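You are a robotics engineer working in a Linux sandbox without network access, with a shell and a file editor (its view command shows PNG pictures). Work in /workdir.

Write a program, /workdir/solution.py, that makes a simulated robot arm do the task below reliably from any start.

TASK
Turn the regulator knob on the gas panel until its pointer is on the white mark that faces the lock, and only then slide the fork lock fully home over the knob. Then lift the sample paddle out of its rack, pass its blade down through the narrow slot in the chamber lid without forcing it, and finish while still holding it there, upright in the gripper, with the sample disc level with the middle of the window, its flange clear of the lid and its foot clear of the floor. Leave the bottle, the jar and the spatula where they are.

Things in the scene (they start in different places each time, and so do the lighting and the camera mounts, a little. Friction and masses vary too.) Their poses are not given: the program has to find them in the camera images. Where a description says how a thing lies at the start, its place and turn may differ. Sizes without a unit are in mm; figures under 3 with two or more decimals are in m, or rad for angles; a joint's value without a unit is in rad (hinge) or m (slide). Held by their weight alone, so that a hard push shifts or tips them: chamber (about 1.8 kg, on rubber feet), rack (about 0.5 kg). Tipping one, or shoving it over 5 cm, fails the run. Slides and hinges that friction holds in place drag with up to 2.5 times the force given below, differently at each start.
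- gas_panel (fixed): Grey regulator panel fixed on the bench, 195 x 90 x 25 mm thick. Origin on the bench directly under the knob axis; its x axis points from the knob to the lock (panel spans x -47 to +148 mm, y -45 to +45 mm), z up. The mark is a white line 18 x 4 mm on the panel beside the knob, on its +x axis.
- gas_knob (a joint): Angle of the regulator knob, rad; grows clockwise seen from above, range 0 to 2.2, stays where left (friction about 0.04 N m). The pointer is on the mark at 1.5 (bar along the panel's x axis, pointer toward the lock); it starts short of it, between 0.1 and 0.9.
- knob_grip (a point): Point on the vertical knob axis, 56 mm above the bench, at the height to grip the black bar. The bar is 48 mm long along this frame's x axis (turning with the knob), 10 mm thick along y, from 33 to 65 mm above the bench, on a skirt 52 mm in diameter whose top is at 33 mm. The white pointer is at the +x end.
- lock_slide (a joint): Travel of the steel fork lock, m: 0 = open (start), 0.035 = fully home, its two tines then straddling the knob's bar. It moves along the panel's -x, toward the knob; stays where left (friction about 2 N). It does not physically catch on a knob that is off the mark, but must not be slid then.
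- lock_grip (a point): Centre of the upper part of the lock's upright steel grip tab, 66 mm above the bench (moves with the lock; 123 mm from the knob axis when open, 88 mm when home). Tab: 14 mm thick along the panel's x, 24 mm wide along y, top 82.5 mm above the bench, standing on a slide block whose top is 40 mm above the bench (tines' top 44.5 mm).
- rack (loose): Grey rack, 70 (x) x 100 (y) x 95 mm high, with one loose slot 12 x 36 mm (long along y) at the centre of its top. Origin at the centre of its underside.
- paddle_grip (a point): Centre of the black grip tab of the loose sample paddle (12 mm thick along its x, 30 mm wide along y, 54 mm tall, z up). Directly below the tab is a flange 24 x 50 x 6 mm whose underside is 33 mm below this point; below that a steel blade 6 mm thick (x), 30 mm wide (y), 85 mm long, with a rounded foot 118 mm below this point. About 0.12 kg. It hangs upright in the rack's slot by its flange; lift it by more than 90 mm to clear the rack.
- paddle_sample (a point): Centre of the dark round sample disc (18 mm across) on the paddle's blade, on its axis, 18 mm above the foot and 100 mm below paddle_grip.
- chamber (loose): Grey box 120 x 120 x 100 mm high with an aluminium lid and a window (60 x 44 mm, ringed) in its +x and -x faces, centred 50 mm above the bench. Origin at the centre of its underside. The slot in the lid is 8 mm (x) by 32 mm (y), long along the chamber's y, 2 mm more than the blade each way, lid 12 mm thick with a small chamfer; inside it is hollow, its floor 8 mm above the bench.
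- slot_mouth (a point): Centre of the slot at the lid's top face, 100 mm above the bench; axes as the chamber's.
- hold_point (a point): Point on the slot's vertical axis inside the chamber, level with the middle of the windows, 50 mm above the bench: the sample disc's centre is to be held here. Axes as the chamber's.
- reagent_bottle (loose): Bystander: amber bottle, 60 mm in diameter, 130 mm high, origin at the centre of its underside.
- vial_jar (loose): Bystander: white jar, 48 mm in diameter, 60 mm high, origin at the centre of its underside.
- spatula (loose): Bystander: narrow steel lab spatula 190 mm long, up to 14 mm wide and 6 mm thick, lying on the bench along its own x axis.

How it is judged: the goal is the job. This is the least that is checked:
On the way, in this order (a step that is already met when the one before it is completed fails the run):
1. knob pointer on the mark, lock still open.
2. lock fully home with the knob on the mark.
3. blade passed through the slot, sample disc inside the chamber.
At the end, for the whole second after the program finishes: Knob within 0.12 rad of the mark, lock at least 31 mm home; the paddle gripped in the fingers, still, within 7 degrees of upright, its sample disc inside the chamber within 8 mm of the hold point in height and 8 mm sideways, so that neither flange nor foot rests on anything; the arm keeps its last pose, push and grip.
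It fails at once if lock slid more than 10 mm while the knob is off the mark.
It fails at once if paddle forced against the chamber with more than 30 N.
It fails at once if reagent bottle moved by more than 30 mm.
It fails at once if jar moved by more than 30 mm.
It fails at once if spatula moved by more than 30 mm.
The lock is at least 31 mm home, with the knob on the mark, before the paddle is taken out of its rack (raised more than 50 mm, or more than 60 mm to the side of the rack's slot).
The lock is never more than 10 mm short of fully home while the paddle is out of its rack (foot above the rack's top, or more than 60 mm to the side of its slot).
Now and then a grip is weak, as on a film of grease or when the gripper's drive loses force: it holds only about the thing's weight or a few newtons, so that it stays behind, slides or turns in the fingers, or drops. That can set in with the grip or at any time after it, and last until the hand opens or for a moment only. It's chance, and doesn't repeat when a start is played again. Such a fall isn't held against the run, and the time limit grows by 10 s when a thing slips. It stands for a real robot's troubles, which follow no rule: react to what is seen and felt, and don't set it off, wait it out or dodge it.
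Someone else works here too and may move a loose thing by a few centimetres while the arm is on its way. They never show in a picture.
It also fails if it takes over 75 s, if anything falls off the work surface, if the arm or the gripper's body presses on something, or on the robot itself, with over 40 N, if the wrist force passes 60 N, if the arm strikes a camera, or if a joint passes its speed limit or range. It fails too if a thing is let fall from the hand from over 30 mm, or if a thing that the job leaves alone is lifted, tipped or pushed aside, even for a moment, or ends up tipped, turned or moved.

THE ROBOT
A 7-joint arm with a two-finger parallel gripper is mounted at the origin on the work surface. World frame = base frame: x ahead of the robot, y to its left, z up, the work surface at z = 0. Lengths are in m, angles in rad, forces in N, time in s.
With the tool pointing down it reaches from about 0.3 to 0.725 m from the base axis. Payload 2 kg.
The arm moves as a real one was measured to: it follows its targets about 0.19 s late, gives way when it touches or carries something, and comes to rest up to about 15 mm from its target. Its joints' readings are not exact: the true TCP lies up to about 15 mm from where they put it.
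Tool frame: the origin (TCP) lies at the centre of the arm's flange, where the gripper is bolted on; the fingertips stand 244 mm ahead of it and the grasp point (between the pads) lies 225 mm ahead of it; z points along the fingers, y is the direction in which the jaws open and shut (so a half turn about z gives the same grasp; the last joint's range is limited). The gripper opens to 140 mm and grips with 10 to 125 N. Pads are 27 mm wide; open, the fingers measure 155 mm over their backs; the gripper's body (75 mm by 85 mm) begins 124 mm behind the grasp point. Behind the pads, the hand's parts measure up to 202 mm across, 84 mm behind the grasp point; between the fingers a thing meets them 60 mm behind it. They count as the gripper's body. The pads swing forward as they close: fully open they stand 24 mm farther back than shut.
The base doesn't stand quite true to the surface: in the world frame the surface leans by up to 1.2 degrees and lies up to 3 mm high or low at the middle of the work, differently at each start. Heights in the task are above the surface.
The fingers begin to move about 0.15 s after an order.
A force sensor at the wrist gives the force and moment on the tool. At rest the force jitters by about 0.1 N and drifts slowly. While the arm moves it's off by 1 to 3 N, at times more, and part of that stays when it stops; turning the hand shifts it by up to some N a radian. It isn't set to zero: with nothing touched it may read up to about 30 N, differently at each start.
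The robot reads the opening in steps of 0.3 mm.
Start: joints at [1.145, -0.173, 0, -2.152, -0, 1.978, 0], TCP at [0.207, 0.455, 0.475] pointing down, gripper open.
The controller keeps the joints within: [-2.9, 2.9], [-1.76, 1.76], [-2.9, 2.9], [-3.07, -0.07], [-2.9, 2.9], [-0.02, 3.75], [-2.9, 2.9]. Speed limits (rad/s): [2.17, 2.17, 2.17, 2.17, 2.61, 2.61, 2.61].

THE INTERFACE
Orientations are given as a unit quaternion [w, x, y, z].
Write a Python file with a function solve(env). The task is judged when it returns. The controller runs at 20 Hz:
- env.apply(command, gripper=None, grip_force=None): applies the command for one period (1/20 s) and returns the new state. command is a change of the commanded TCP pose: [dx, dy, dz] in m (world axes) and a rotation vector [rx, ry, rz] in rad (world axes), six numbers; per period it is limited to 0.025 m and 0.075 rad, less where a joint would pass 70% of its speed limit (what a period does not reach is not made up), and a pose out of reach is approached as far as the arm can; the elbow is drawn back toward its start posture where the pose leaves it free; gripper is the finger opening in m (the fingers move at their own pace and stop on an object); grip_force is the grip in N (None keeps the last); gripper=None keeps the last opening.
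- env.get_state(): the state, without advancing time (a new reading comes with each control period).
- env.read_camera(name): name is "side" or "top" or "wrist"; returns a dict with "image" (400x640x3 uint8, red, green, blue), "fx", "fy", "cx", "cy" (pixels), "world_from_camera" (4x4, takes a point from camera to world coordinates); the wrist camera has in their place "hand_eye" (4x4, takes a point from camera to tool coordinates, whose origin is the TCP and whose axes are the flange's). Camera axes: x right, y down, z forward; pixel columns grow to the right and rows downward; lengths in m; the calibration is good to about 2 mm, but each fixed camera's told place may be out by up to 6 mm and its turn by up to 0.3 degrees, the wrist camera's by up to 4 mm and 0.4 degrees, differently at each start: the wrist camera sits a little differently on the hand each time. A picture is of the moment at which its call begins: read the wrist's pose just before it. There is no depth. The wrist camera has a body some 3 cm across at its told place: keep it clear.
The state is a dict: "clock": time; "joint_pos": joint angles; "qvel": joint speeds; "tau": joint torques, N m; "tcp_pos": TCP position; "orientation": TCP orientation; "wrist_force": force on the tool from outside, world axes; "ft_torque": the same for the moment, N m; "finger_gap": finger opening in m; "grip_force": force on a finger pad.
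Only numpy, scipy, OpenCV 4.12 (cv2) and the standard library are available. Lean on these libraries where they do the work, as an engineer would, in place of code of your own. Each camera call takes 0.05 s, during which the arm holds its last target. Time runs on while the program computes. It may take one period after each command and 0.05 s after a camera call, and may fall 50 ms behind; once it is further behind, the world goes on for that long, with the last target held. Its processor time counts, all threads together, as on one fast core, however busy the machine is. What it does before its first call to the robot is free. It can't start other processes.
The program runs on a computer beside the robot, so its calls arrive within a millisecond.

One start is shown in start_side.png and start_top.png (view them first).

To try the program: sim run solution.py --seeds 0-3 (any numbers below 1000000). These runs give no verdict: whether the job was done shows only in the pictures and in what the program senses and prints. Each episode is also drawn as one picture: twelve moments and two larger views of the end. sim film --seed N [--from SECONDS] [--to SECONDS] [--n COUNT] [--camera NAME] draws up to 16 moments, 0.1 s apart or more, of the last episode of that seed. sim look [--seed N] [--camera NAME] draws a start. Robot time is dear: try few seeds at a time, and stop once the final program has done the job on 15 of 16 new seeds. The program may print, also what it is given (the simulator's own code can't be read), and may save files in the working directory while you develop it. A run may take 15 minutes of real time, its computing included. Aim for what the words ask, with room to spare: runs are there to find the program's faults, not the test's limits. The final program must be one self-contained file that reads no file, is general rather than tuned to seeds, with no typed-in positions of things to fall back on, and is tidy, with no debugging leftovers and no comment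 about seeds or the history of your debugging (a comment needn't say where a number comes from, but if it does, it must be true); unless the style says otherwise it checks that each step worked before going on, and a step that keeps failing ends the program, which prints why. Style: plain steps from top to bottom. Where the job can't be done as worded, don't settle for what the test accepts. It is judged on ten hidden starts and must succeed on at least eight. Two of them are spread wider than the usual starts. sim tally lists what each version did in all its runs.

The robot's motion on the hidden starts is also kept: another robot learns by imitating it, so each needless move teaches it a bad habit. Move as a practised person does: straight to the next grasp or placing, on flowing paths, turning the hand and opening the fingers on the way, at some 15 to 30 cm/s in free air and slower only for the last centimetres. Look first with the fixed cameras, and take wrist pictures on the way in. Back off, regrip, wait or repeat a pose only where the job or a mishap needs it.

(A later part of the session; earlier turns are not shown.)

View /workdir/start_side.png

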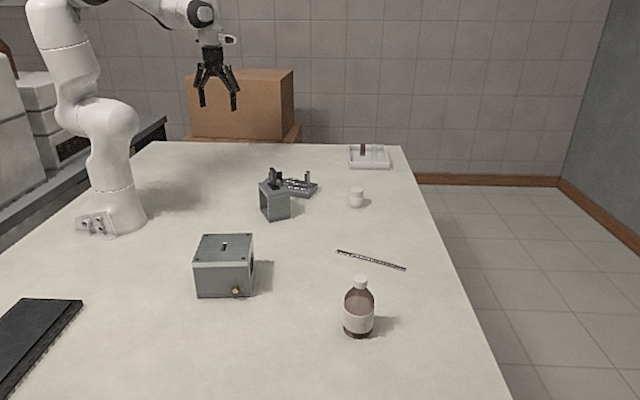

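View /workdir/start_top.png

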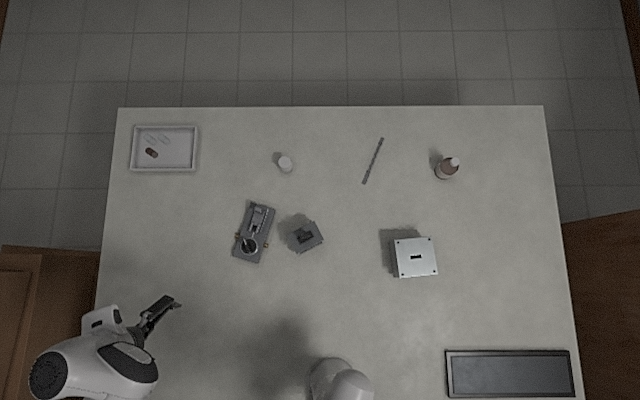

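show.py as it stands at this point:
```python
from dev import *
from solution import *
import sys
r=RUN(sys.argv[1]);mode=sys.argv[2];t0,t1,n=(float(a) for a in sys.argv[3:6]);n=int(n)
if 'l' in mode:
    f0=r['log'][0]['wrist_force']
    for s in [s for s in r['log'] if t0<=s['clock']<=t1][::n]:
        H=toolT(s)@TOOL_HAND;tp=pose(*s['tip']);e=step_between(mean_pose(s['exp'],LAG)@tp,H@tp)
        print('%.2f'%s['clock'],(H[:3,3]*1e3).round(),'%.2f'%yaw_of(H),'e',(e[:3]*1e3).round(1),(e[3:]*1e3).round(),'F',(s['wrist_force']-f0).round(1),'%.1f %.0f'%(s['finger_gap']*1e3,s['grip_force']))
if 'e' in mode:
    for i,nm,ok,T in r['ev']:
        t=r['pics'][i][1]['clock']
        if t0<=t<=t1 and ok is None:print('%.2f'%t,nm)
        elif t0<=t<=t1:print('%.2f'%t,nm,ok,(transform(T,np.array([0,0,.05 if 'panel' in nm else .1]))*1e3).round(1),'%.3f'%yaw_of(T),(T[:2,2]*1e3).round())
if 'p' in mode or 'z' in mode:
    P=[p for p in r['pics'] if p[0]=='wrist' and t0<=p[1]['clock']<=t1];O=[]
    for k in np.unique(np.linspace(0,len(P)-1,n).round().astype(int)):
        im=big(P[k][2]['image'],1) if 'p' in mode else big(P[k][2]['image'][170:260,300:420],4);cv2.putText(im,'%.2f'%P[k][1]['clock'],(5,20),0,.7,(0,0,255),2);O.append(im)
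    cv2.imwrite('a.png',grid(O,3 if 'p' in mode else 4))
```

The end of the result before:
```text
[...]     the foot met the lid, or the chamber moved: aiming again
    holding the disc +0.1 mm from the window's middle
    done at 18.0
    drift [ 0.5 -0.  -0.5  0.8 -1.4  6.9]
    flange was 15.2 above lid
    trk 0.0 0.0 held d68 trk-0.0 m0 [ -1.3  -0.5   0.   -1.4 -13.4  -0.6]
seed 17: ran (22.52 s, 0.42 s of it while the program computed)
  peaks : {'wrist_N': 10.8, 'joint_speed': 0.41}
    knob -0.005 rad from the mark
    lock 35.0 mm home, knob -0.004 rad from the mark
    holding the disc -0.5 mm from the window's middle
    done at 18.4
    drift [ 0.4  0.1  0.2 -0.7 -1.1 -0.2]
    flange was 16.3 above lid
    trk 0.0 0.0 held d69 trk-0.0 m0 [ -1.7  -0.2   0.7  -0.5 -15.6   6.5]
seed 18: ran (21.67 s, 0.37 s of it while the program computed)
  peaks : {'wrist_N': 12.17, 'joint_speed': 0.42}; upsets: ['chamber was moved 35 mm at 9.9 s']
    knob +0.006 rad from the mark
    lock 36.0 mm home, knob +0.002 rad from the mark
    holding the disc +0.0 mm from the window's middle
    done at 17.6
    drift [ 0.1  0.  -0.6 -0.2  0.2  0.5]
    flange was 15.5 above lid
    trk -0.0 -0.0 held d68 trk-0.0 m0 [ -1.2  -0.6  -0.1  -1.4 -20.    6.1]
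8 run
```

```bash
cd /workdir; python3 show.py 14 le 5 11 3 | cut -c1-130; python3 show.py 16 l 0 18 3 | cut -c1-130; python3 show.py 3 l 11.5 20 3 | cut -c1-130; python3 show.py 14 p 5.5 9.5 6
```

View /workdir/a.png

```text
5.00 [405. 180.  56.] 0.90 e [-3.4 -1.1 -1.4] [-5.  5. 16.] F [-6.8 -2.4  3.7] 8.2 42
5.15 [405. 180.  56.] 0.74 e [-3.6 -1.  -1.4] [-5.  5. 13.] F [-5.  -2.2  4.1] 8.2 42
5.30 [405. 180.  56.] 0.63 e [-3.6 -0.9 -1.4] [-6.  5. 11.] F [-6.1 -1.8  2.5] 8.2 42
5.45 [405. 180.  56.] 0.59 e [-3.7 -0.9 -1.4] [-5.  5.  8.] F [-5.7 -2.2  2.6] 8.2 42
5.60 [405. 180.  56.] 0.57 e [-3.7 -0.9 -1.4] [-5.  5.  1.] F [-4.6 -1.9  1.5] 8.2 42
5.75 [405. 179.  55.] 0.57 e [-4.  -1.6 -1.9] [-5.  7. -4.] F [ 0.2 -0.  -0.3] 30.7 0
5.95 [405. 178.  55.] 0.56 e [-3.6 -2.6 -1.9] [-5.  7. -7.] F [ 0.1 -0.5 -0.2] 55.9 0
6.10 [410. 182.  58.] 0.56 e [-1.6 -1.7 -0.6] [-2. -0. -7.] F [-0.4  0.5 -1. ] 55.9 0
6.30 [427. 194.  66.] 0.57 e [1.3 0.8 3. ] [-0. -8. -7.] F [-0.9 -0.2 -0.7] 55.9 0
6.50 [447. 208.  72.] 0.58 e [0.4 0.5 4.1] [ 0. -9. -6.] F [0.4 0.3 0.4] 55.9 0
6.65 [464. 219.  74.] 0.59 e [-0.7 -0.4  4.2] [ 0. -9. -6.] F [1.  0.4 0.4] 55.9 0
6.85 [489. 236.  72.] 0.59 e [-0.1  0.1  2.9] [-1. -8. -3.] F [-0.4  0.6 -2. ] 55.9 0
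7.05 [508. 247.  69.] 0.59 e [ 2.9  1.4 -0.1] [-2. -6. -1.] F [ 0.3  0.4 -0.7] 55.9 0
7.20 [512. 249.  67.] 0.59 e [ 3.4  1.1 -2.7] [-4. -4. -1.] F [ 0.3 -0.1 -0.5] 55.9 0
7.35 [513. 248.  67.] 0.59 e [ 3.5  0.7 -3.1] [-3. -4. -1.] F [-0.  -0.1  0.2] 33.8 0
7.50 [512. 250.  67.] 0.59 e [ 2.6  2.4 -2.8] [-2. -1. -0.] F [-0.5  0.3 -1.3] 22.4 42
7.65 [512. 250.  67.] 0.59 e [ 2.8  2.6 -2.8] [-2. -1. -0.] F [-0.6  0.9 -1.1] 22.4 42
7.80 [512. 249.  67.] 0.59 e [ 5.2  4.1 -2.9] [-1. -3. -0.] F [ 0.3  1.9 -0.6] 22.4 42
7.95 [511. 249.  67.] 0.59 e [10.7  7.9 -2.8] [  5. -12.  -1.] F [ 3.3  3.9 -0.9] 22.4 42
8.10 [506. 246.  67.] 0.59 e [13.2  9.7 -2.8] [  5. -14.  -0.] F [ 3.5  4.1 -0.8] 22.4 42
8.25 [497. 240.  67.] 0.59 e [13.6 10.1 -2.8] [  5. -14.  -1.] F [ 3.3  4.2 -1.3] 22.4 42
8.40 [488. 234.  67.] 0.59 e [13.4 10.2 -2.8] [  5. -13.  -1.] F [ 2.4  3.5 -0.6] 22.4 42
8.55 [482. 230.  67.] 0.59 e [15.7 11.9 -2.9] [  9. -21.  -2.] F [5.8 5.2 0. ] 22.4 42
8.70 [482. 230.  67.] 0.59 e [-0.1  0.   0. ] [ 19. -39.  -2.] F [10.5  9.2 -5. ] 22.4 41
8.85 [482. 231.  67.] 0.59 e [-0.2  0.1 -0.4] [ 20. -41.  -2.] F [-0.4 -0.3 -0.7] 32.5 0
9.05 [482. 232.  67.] 0.59 e [0.4 1.3 0.2] [ 16. -32.  -0.] F [-0.4  0.5 -0.5] 55.9 0
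9.35 [480. 230.  67.] 0.59 e [-1.9 -0.5  0.1] [ 10. -19.  -1.] F [-0.4  0.2 -0.5] 55.9 0
9.65 [481. 231.  67.] 0.59 e [-0.4  0.4  0.1] [ 10. -20.  -1.] F [-0.2 -0.   0.1] 55.9 0
5.85 gas panel True [407.  180.9  47.5] 0.593 [-1.  3.]
6.15 gas panel True [407.1 180.7  47.6] 0.592 [-2.  2.]
6.40 gas panel True [407.1 180.1  47.8] 0.591 [-1.  2.]
6.65 gas panel True [407.3 179.7  46.9] 0.590 [-1.  3.]
6.90 gas panel True [407.1 179.1  47.4] 0.587 [-5. -0.]
8.95 gas panel False [407.1 179.1  47.4] 0.587 [-5. -0.]
9.05 gas panel False [407.1 179.1  47.4] 0.587 [-5. -0.]
9.15 gas panel False [407.1 179.1  47.4] 0.587 [-5. -0.]
9.25 gas panel False [407.1 179.1  47.4] 0.587 [-5. -0.]
9.35 gas panel False [407.1 179.1  47.4] 0.587 [-5. -0.]
9.45 gas panel False [407.1 179.1  47.4] 0.587 [-5. -0.]
9.55 gas panel False [407.1 179.1  47.4] 0.587 [-5. -0.]
9.65 gas panel False [407.1 179.1  47.4] 0.587 [-5. -0.]
0.62 [207. 456. 251.] 1.14 e [ 0. -0. -0.] [-0.  0. -0.] F [0. 0. 0.] 140.0 0
0.78 [209. 455. 250.] 1.14 e [-2.5  1.2  1.4] [1. 0. 3.] F [-1.  -0.4  0.2] 130.2 0
0.97 [233. 446. 239.] 1.10 e [-1.9  1.7  1.6] [ 3. -2.  3.] F [-0.8  0.4 -0.6] 80.3 0
1.18 [276. 426. 219.] 1.03 e [ 2.8 -1.8 -0.8] [ 3. -0. -1.] F [-0.2 -1.1 -1.4] 55.9 0
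1.38 [318. 408. 200.] 0.95 e [ 3.3 -2.3 -1. ] [ 4. -2. -2.] F [ 1.1 -0.4 -0.5] 55.9 0
1.52 [346. 394. 185.] 0.89 e [ 0.2 -3.6 -1.1] [ 2. -4.  4.] F [-0.  -2.2 -0. ] 55.9 0
1.73 [386. 377. 170.] 0.81 e [ 0.7 -3.8  1.5] [-2. -6.  5.] F [-1.4  0.6 -0.1] 55.9 0
1.93 [426. 360. 151.] 0.73 e [-0.  -3.   1.4] [ 0. -2.  2.] F [ 0.5  1.8 -0.7] 55.9 0
2.12 [466. 342. 133.] 0.64 e [-0.4 -3.5  1.5] [-0. -2. -0.] F [ 1.7  0.4 -1.3] 55.9 0
2.27 [490. 331. 119.] 0.60 e [ 1.4 -4.1  1.4] [-1. -3. -1.] F [1.3 1.3 1.5] 55.9 0
2.48 [502. 325. 100.] 0.57 e [ 2.2 -4.1 -2. ] [-5. -3. -1.] F [-0.9  0.   0.7] 55.9 0
2.67 [501. 330.  85.] 0.58 e [-0.5  2.1 -1.2] [-4. -2.  6.] F [-0.6  0.6 -0.2] 55.9 0
2.88 [500. 329.  70.] 0.58 e [-0.1  1.1 -0.7] [-4. -3. -0.] F [-0.5  0.8 -1.1] 55.9 0
3.02 [500. 327.  62.] 0.59 e [-0.2 -0.8 -2. ] [-6. -0. -3.] F [-0.8 -0.3 -0.6] 55.9 0
3.17 [499. 328.  61.] 0.59 e [-0.6  0.8 -1. ] [-4.  0. -5.] F [-1.  -0.3  0.4] 55.9 0
3.33 [499. 329.  61.] 0.59 e [-0.9  1.5 -0.8] [-3.  1. -5.] F [-1.   0.1  0. ] 21.2 0
3.48 [499. 328.  61.] 0.60 e [-0.6  1.1 -0.7] [-4. -0. -2.] F [-1.8 -0.   2.3] 8.2 42
3.62 [499. 328.  61.] 0.60 e [-0.6  1.  -0.7] [-3.  0.  0.] F [-1.8 -0.1  2.8] 8.2 42
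3.77 [499. 328.  61.] 0.58 e [-0.5  1.  -0.7] [-2.  1.  9.] F [-1.3 -0.2  3.3] 8.2 42
3.92 [499. 328.  61.] 0.49 e [-0.5  0.9 -0.7] [-2.  1. 11.] F [-1.5 -0.7  2.9] 8.2 42
4.08 [500. 328.  61.] 0.35 e [-0.3  0.7 -0.7] [-2.  1. 14.] F [-1.5 -0.8  1.5] 8.2 42
4.22 [500. 328.  61.] 0.19 e [-0.1  0.4 -0.7] [-2.  1. 19.] F [-2.3 -0.5  2.5] 8.2 42
4.38 [500. 327.  61.] 0.02 e [ 0.   0.1 -0.6] [-1.  2. 20.] F [-3.9 -0.1  0.2] 8.2 42
4.53 [500. 327.  61.] -0.14 e [-0.  -0.2 -0.6] [-1.  1. 18.] F [-2.2 -0.3 -0.5] 8.2 42
4.67 [500. 327.  61.] -0.25 e [-0.1 -0.4 -0.6] [-2.  1. 16.] F [-3.3 -0.3 -0.4] 8.2 42
4.83 [500. 327.  61.] -0.31 e [-0.  -0.4 -0.6] [-2.  1. 12.] F [-2.5 -0.   1.5] 8.2 43
4.97 [500. 327.  61.] -0.32 e [-0.1 -0.4 -0.6] [-2.  1.  4.] F [-3.4 -1.1  1.4] 8.2 43
5.12 [499. 327.  61.] -0.33 e [-0.4 -0.7 -1. ] [-2.  2. -4.] F [-1.6  1.2  0.5] 30.7 0
5.33 [499. 327.  61.] -0.33 e [-0.8 -0.1 -1.1] [-2.  2. -6.] F [-2.2  1.4  0. ] 55.9 0
5.47 [501. 328.  62.] -0.34 e [-2.   2.2 -1. ] [ 1.  0. -4.] F [-2.4  1.6 -1.1] 55.9 0
5.67 [517. 321.  70.] -0.35 e [-1.4  1.7  1.8] [ 4. -1. -9.] F [-2.3  2.  -0.3] 55.9 0
5.88 [542. 309.  77.] -0.37 e [-0.5 -1.5  3.8] [  3.  -3. -10.] F [-1.4  1.5  0. ] 55.9 0
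6.03 [561. 301.  78.] -0.37 e [-2.1 -1.4  3.4] [ 1. -4. -8.] F [-0.9  1.6 -0.3] 55.9 0
6.22 [590. 289.  76.] -0.37 e [-1.2 -2.8  2. ] [-4. -5. -6.] F [-1.8  1.  -0.3] 55.9 0
6.42 [612. 281.  74.] -0.37 e [ 2.1 -3.1  0.4] [-5. -6. -5.] F [-0.6  0.  -0.1] 55.9 0
6.58 [616. 282.  71.] -0.36 e [ 2.5 -0.6 -1.3] [-4. -6. -4.] F [-1.8  1.4 -0. ] 55.9 0
6.72 [615. 284.  70.] -0.36 e [ 0.7  1.7 -2. ] [-3. -4. -1.] F [-1.9  1.5 -0.4] 33.8 0
6.88 [614. 282.  70.] -0.36 e [ 0.   0.3 -1.4] [-7. -1.  2.] F [-5.1 -0.7  3.4] 22.8 43
7.03 [614. 282.  70.] -0.36 e [ 0.3  0.2 -1.4] [-6. -0.  2.] F [-5.  -0.8  3.8] 22.8 43
7.17 [614. 282.  70.] -0.36 e [ 2.8 -0.8 -1.4] [-6. -1.  2.] F [-0.7 -0.3  0.9] 22.8 43
7.33 [613. 282.  70.] -0.36 e [ 9.  -3.  -1.4] [-8. -9.  1.] F [ 1.5 -1.6  1. ] 22.8 43
7.47 [607. 285.  70.] -0.36 e [12.  -4.1 -1.4] [ -8. -10.   0.] F [ 0.5 -1.8  1.2] 22.8 43
7.62 [598. 289.  70.] -0.36 e [12.6 -4.2 -1.5] [-6. -8.  0.] F [ 1.2 -1.2  1. ] 22.8 43
7.78 [588. 292.  70.] -0.36 e [12.7 -4.1 -1.6] [-5. -8.  0.] F [ 2.1 -1.6 -0.2] 22.8 43
7.92 [581. 295.  70.] -0.36 e [15.1 -4.7 -1.7] [ -6. -14.   1.] F [ 5.  -2.5  3.1] 22.8 43
8.07 [580. 296.  70.] -0.36 e [-0.1  0.1  0. ] [ -6. -30.  -2.] F [ 9.6 -2.2 -1.8] 22.8 42
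8.22 [581. 295.  69.] -0.36 e [ 0.4 -0.8 -0.3] [ -7. -34.  -4.] F [-1.6  0.7  0.1] 32.5 0
8.43 [581. 294.  69.] -0.37 e [ 1.1 -1.7 -0.4] [ -5. -34.  -7.] F [-1.8  1.3  0. ] 55.9 0
8.57 [576. 292.  72.] -0.37 e [-4.8 -3.5 -3.3] [-15.  -8.  -6.] F [-3.1  0.8 -1.5] 55.9 0
8.72 [581. 297.  91.] -0.37 e [ 0.5  1.3 -4.5] [-16.  -1.  -5.] F [-1.2  1.6 -2.1] 55.9 0
8.93 [586. 299. 131.] -0.35 e [ 6.5  5.2 -2.3] [-10.  -6.  -3.] F [-0.9  0.6 -0.3] 55.9 0
9.12 [577. 286. 163.] -0.27 e [8.9 7.2 3.2] [  2. -14.   3.] F [-1.   3.2  2.2] 55.9 0
9.32 [554. 255. 170.] -0.11 e [ 7.2  4.9 -0.9] [-1.  5.  3.] F [-3.3 -0.   0.3] 55.9 0
9.47 [537. 230. 174.] 0.01 e [ 7.   4.9 -2.2] [-2. 12. -8.] F [ 0.2  0.7 -0.1] 55.9 0
9.68 [515. 199. 184.] 0.18 e [6.3 5.7 0.5] [ 1.  9. -9.] F [-1.  1. -1.] 55.9 0
9.88 [492. 165. 189.] 0.35 e [ 3.5  3.8 -0.6] [-0. 11. -7.] F [ 0.4 -0.9  0.2] 55.9 0
10.07 [474. 132. 197.] 0.52 e [ 4.1  3.1 -1.7] [-1.  8. -0.] F [-0.5 -0.7 -2.8] 55.9 0
10.22 [460. 111. 207.] 0.63 e [ 2.1  2.2 -0.3] [ 0.  7. -2.] F [-2.6 -0.6 -1. ] 55.9 0
10.43 [450.  97. 213.] 0.71 e [-0.7  1.9  3.9] [ 7. -1.  0.] F [-2.3 -0.2  0.7] 55.9 0
10.62 [446.  96. 197.] 0.72 e [-3.1  3.1 -0.3] [6. 3. 4.] F [-1.  -1.1  0.4] 55.9 0
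10.82 [447.  94. 180.] 0.73 e [-1.9  1.5 -1.7] [4. 3. 6.] F [-1.4  0.3  0.7] 55.9 0
10.97 [448.  93. 168.] 0.72 e [-0.9  0.  -0.7] [2. 3. 4.] F [-1.4 -0.8  1.1] 55.9 0
11.18 [448.  92. 153.] 0.72 e [-0.7 -0.7 -0.8] [1. 2. 3.] F [-1.4  0.9  0.1] 55.9 0
11.38 [447.  92. 139.] 0.72 e [-0.8 -0.9 -1.7] [-1.  4.  2.] F [-1.5  0.9 -1.3] 55.9 0
11.53 [447.  92. 135.] 0.72 e [-0.7 -0.8 -1.6] [-1.  6.  2.] F [-0.3 -0.1 -0.6] 55.9 0
11.68 [447.  93. 135.] 0.72 e [-0.4 -0.5 -0.7] [-1.  5.  1.] F [-0.8 -0.   0. ] 46.1 0
11.82 [448.  93. 136.] 0.72 e [ 0.6 -0.1  0.4] [-0.  3.  0.] F [-0.7 -0.3 -0.7] 28.4 59
12.03 [448.  93. 135.] 0.72 e [-0.2 -0.4 -0.5] [-1.  3.  0.] F [-0.7  0.3  0.1] 28.4 59
12.22 [448.  93. 141.] 0.72 e [-0.6 -0.8 -4.7] [-3.  8.  0.] F [-1.3  0.3 -0.5] 28.4 59
12.38 [449.  93. 160.] 0.72 e [ 0.3 -0.5 -5.3] [-3. 11.  1.] F [-2.  -0.3 -1.1] 28.4 59
12.57 [450.  94. 195.] 0.72 e [ 1.9  0.1 -0.6] [-2.  6.  1.] F [-0.3 -0.5 -0.9] 28.4 59
12.78 [449.  94. 229.] 0.73 e [1.  0.  1.8] [-0.  2.  2.] F [ 0.  -1.4 -1.9] 28.4 59
12.97 [449.  90. 259.] 0.72 e [-0.5  2.   3.1] [0. 1. 2.] F [-0.7  0.9 -0.1] 28.4 59
13.12 [455.  76. 270.] 0.70 e [1.2 6.5 4.3] [ 2. -8.  4.] F [-2.3  2.3 -0.6] 28.4 59
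13.32 [464.  30. 268.] 0.65 e [-1.2  1.6  0.6] [ 3. -3. -0.] F [-3.1  0.9 -2.3] 28.4 59
13.53 [476. -18. 267.] 0.60 e [-1.7 -0.9  0.8] [ 5. -1. -2.] F [ 0.3 -0.  -1.6] 28.4 59
13.72 [489. -64. 267.] 0.55 e [-2.8 -0.3  1. ] [ 3. -1. -2.] F [-0.7 -1.7 -0.2] 28.4 59
13.88 [498. -98. 267.] 0.51 e [-3.6 -0.5  0.5] [-2. -2.  1.] F [-0.7  0.  -0.3] 28.4 59
14.07 [ 513. -144.  268.] 0.46 e [-3.6 -1.5  0.6] [-5. -3. -1.] F [-1.3  0.7 -0.6] 28.4 59
14.28 [ 526. -189.  270.] 0.40 e [-4.3 -0.7  0.9] [-2. -3. -2.] F [-1.6 -0.3 -1.6] 28.4 59
14.47 [ 540. -234.  272.] 0.35 e [-4.5 -0.   1.4] [-2. -3. -3.] F [-1.  -0.3 -0.7] 28.4 59
14.62 [ 547. -258.  270.] 0.32 e [  7.1 -24.7  -1.9] [-5. -0. 11.] F [-0.8 -5.3 -0.2] 28.4 59
14.82 [ 549. -229.  267.] 0.32 e [ 6.8  7.3 -4.1] [10.  6.  3.] F [-0.9  4.3 -2.5] 28.4 59
15.03 [ 547. -233.  271.] 0.31 e [ 0.9 10.2  3.1] [10. -0. -4.] F [-1.7  0.5 -0.9] 28.4 59
15.22 [ 544. -249.  265.] 0.30 e [-11.7   5.2   3.1] [  8.   8. -16.] F [-2.2 -0.  -0.6] 28.4 59
15.38 [ 554. -255.  260.] 0.30 e [-9.3  7.5  2.7] [  2.  10. -10.] F [-2.7  1.1 -0.1] 28.4 59
15.57 [ 566. -269.  253.] 0.31 e [-4.7  3.6  0.6] [-1.  8. -6.] F [-1.3  0.3 -0.7] 28.4 59
15.78 [ 573. -277.  243.] 0.31 e [-1.5 -0.6 -2. ] [-4.  4. -6.] F [-1.6  0.1 -1.4] 28.4 59
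15.97 [ 575. -276.  237.] 0.31 e [ 0.4  1.4 -0.6] [-2.  5. -3.] F [-0.9  0.  -1.1] 28.4 59
16.12 [ 576. -277.  234.] 0.31 e [1.7 0.9 0.3] [-2.  3. -4.] F [-0.6  0.4 -1. ] 28.4 59
16.32 [ 575. -277.  230.] 0.31 e [0.9 0.4 0.4] [ 1.  2. -6.] F [-1.1  0.2 -0.8] 28.4 59
16.52 [ 575. -277.  223.] 0.31 e [0.9 0.7 0.4] [ 1.  1. -5.] F [-0.6  0.1 -0.9] 28.4 59
16.73 [ 575. -277.  215.] 0.31 e [ 0.4  0.3 -0.1] [ 1.  1. -4.] F [-1.  -0.4 -0.9] 28.4 59
16.88 [ 575. -277.  210.] 0.31 e [0.2 0.1 0.1] [ 1.  1. -3.] F [-1.4 -0.2 -0.6] 28.4 59
17.07 [ 575. -277.  203.] 0.31 e [0.3 0.2 0.5] [ 1.  1. -3.] F [-0.9  0.4 -0.7] 28.4 59
17.27 [ 575. -277.  193.] 0.31 e [0.  0.1 0.2] [ 1.  1. -2.] F [-1.8 -0.3 -0.5] 28.4 59
17.48 [ 575. -277.  180.] 0.32 e [-0.1  0.1 -0.4] [ 1.  1. -1.] F [-1.3  0.9 -0.8] 28.4 59
17.62 [ 575. -276.  171.] 0.32 e [-0.1  0.1 -0.3] [ 1.  1. -1.] F [-1.5  0.3 -0.9] 28.4 59
17.82 [ 575. -276.  162.] 0.32 e [-0.5  0.  -1.3] [1. 2. 0.] F [-1.1  0.7 -0.9] 28.4 59
11.53 [509. -50. 144.] 0.10 e [-0.1  0.8 -0.4] [-3.  2.  0.] F [-0.2 -0.3 -0.3] 55.9 0
11.72 [508. -50. 130.] 0.10 e [-0.8  0.6 -1.8] [-3.  5.  1.] F [ 0.2 -0.2 -1.1] 55.9 0
11.93 [507. -50. 126.] 0.10 e [-0.4  0.2 -1.1] [-4.  6. -0.] F [ 0.3 -0.4 -0.4] 55.9 0
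12.07 [508. -50. 126.] 0.10 e [-0.2  0.  -0.5] [-3.  5.  0.] F [ 0.3 -0.7 -0.7] 46.1 0
12.22 [508. -49. 127.] 0.10 e [ 0.2  0.1 -0.1] [-3.  4.  1.] F [-0.1 -0.4 -1.2] 28.4 59
12.43 [508. -49. 127.] 0.10 e [-0.4 -0.4 -0.6] [-3.  4.  2.] F [ 0.1 -0.7  0.4] 28.4 59
12.62 [509. -49. 133.] 0.10 e [-0.2 -0.  -5.2] [-3.  8.  2.] F [ 0.1 -1.1 -2.7] 29.4 20
12.78 [510. -48. 151.] 0.10 e [ 0.6  1.  -6.1] [ 1. 11.  2.] F [ 0.6 -0.5 -2.8] 29.4 19
12.97 [512. -48. 187.] 0.10 e [ 3.1  1.4 -0.7] [5. 4. 3.] F [ 1.1  0.6 -2.1] 29.4 18
13.18 [509. -49. 221.] 0.10 e [0.2 0.6 1.7] [5. 3. 2.] F [ 0.6 -0.5 -2. ] 29.4 18
13.38 [509. -53. 251.] 0.10 e [-0.1  2.   3. ] [4. 0. 4.] F [ 1.5 -1.1  1.4] 29.4 18
13.53 [513. -69. 263.] 0.07 e [0.7 4.5 4.3] [-0. -6.  3.] F [ 0.2  0.2 -2.9] 29.4 18
13.72 [ 517. -115.  263.] 0.01 e [-2.9 -0.1  1.3] [-3. -5. -2.] F [-1.2 -0.5 -3.1] 29.4 18
13.93 [ 524. -166.  263.] -0.05 e [-4.5 -5.6  0.7] [-9. -0. -4.] F [-0.1 -0.8 -2.5] 29.4 18
14.12 [ 535. -211.  265.] -0.12 e [-3.7 -2.2  0.9] [-5. -2. -6.] F [-2.4 -0.5 -1.1] 29.4 18
14.28 [ 540. -245.  266.] -0.16 e [-5.  -0.   0.6] [-4. -1. -4.] F [ 0.1  0.7 -2.1] 29.4 18
14.47 [ 549. -291.  267.] -0.23 e [-4.5 -0.   1.4] [-4. -1. -4.] F [ 0.4 -0.1 -1.8] 29.4 18
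14.68 [ 553. -335.  265.] -0.29 e [-3.3 -3.5  0.4] [-5.  0. -8.] F [-0.2 -3.1 -2. ] 29.4 18
14.88 [ 552. -353.  255.] -0.32 e [-4.8 -4.6 -3.2] [-4.  7. -4.] F [-0.7 -1.8 -2.2] 29.4 18
15.03 [ 555. -352.  250.] -0.32 e [-2.1 -0.8 -1.1] [-4.  9.  4.] F [-0.8 -1.6 -2.2] 29.4 18
15.22 [ 560. -350.  242.] -0.32 e [4.2 1.4 1. ] [-4.  3.  6.] F [-0.  -0.6 -0.9] 29.4 18
15.43 [ 556. -352.  230.] -0.32 e [ 0.6  0.1 -1.9] [ 1.  6. -1.] F [-0.  -0.8 -2.1] 29.4 18
15.62 [ 556. -351.  227.] -0.33 e [ 1.4  0.8 -0.7] [ 2.  4. -1.] F [ 0.7 -0.6 -1.3] 29.4 18
15.78 [ 557. -351.  226.] -0.32 e [2.4 0.6 0.5] [ 1.  3. -0.] F [ 1.  -0.6 -1.5] 29.4 18
15.97 [ 556. -352.  221.] -0.32 e [ 0.9 -0.5 -0.2] [ 1.  3. -1.] F [ 0.8 -1.8 -1.6] 29.4 18
16.18 [ 555. -351.  214.] -0.32 e [ 0.5  0.3 -0. ] [ 1.  3. -0.] F [ 0.3 -1.3 -2. ] 29.4 18
16.38 [ 555. -351.  208.] -0.32 e [0.2 0.5 0.5] [1. 2. 0.] F [-0.  -1.4 -1.4] 29.4 18
16.52 [ 554. -351.  203.] -0.32 e [-0.6  0.5  0.8] [ 1.  2. -0.] F [-0.3 -1.3 -1.9] 29.4 18
16.73 [ 554. -350.  197.] -0.32 e [-0.5  0.8  1.4] [1. 1. 0.] F [ 0.1 -1.3 -1.1] 29.4 18
16.93 [ 555. -351.  187.] -0.32 e [-0.5  0.4  1. ] [1. 0. 0.] F [-0.3  0.7 -1.1] 29.4 18
17.12 [ 555. -350.  174.] -0.32 e [-0.3  0.5 -0.2] [ 1.  1. -0.] F [ 0.6 -0.8 -2.1] 29.4 18
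17.27 [ 555. -350.  165.] -0.32 e [-0.1  0.5 -0.2] [1. 1. 0.] F [ 0.7 -1.5 -2.9] 29.4 18
17.48 [ 555. -350.  154.] -0.32 e [-0.3  0.5 -1. ] [2. 2. 0.] F [ 0.3 -0.8 -2.4] 29.4 18
17.68 [ 555. -350.  151.] -0.32 e [-0.4  0.2 -0.5] [2. 2. 0.] F [ 0.3 -1.  -1.7] 29.4 18
17.88 [ 556. -350.  151.] -0.33 e [ 0.1 -0.3  0.7] [1. 1. 0.] F [ 0.2 -0.5 -1.4] 29.4 18
18.07 [ 556. -350.  146.] -0.33 e [ 0.2 -0.3  1.9] [ 0. -1. -0.] F [-0.2 -0.5 -1.3] 29.4 18
18.27 [ 555. -349.  135.] -0.33 e [-0.7  0.1 -0.9] [1. 1. 0.] F [ 0.4 -0.5 -1.9] 29.4 18
18.43 [ 556. -349.  133.] -0.33 e [-0.5  0.1 -0.9] [1. 2. 0.] F [ 0.1 -0.9 -0.4] 29.4 19
18.57 [ 556. -349.  133.] -0.33 e [ 0.1 -0.2 -0.6] [0. 1. 0.] F [ 0.5 -0.9 -0.5] 51.8 0
18.77 [ 556. -349.  133.] -0.33 e [ 0.3 -0.2 -0.4] [-0.  1. -1.] F [ 0.4 -1.1 -0.6] 55.9 0
18.93 [ 557. -349.  133.] -0.32 e [0.4 0.1 0.6] [-1.  1. -3.] F [ 0.5 -0.7 -0.4] 46.1 0
19.07 [ 557. -349.  134.] -0.31 e [ 0.9 -0.   2.1] [-2. -1. -5.] F [ 0.2 -0.6 -1.8] 28.4 59
19.27 [ 557. -349.  133.] -0.31 e [ 0.9 -0.1  1.8] [-2. -1. -5.] F [-0.1 -0.4  1.1] 28.4 59
19.48 [ 558. -349.  134.] -0.31 e [ 1.2 -0.3 -1.4] [-2. -1. -4.] F [ 0.2 -0.9 -2. ] 28.4 59
19.62 [ 558. -349.  139.] -0.31 e [ 1.2 -0.4 -3. ] [-1.  0. -3.] F [-0.  -0.7 -2. ] 28.4 59
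19.82 [ 558. -349.  150.] -0.31 e [ 0.9 -0.6  0.8] [-1. -0. -1.] F [ 0.4 -1.3 -1.3] 28.4 59
```

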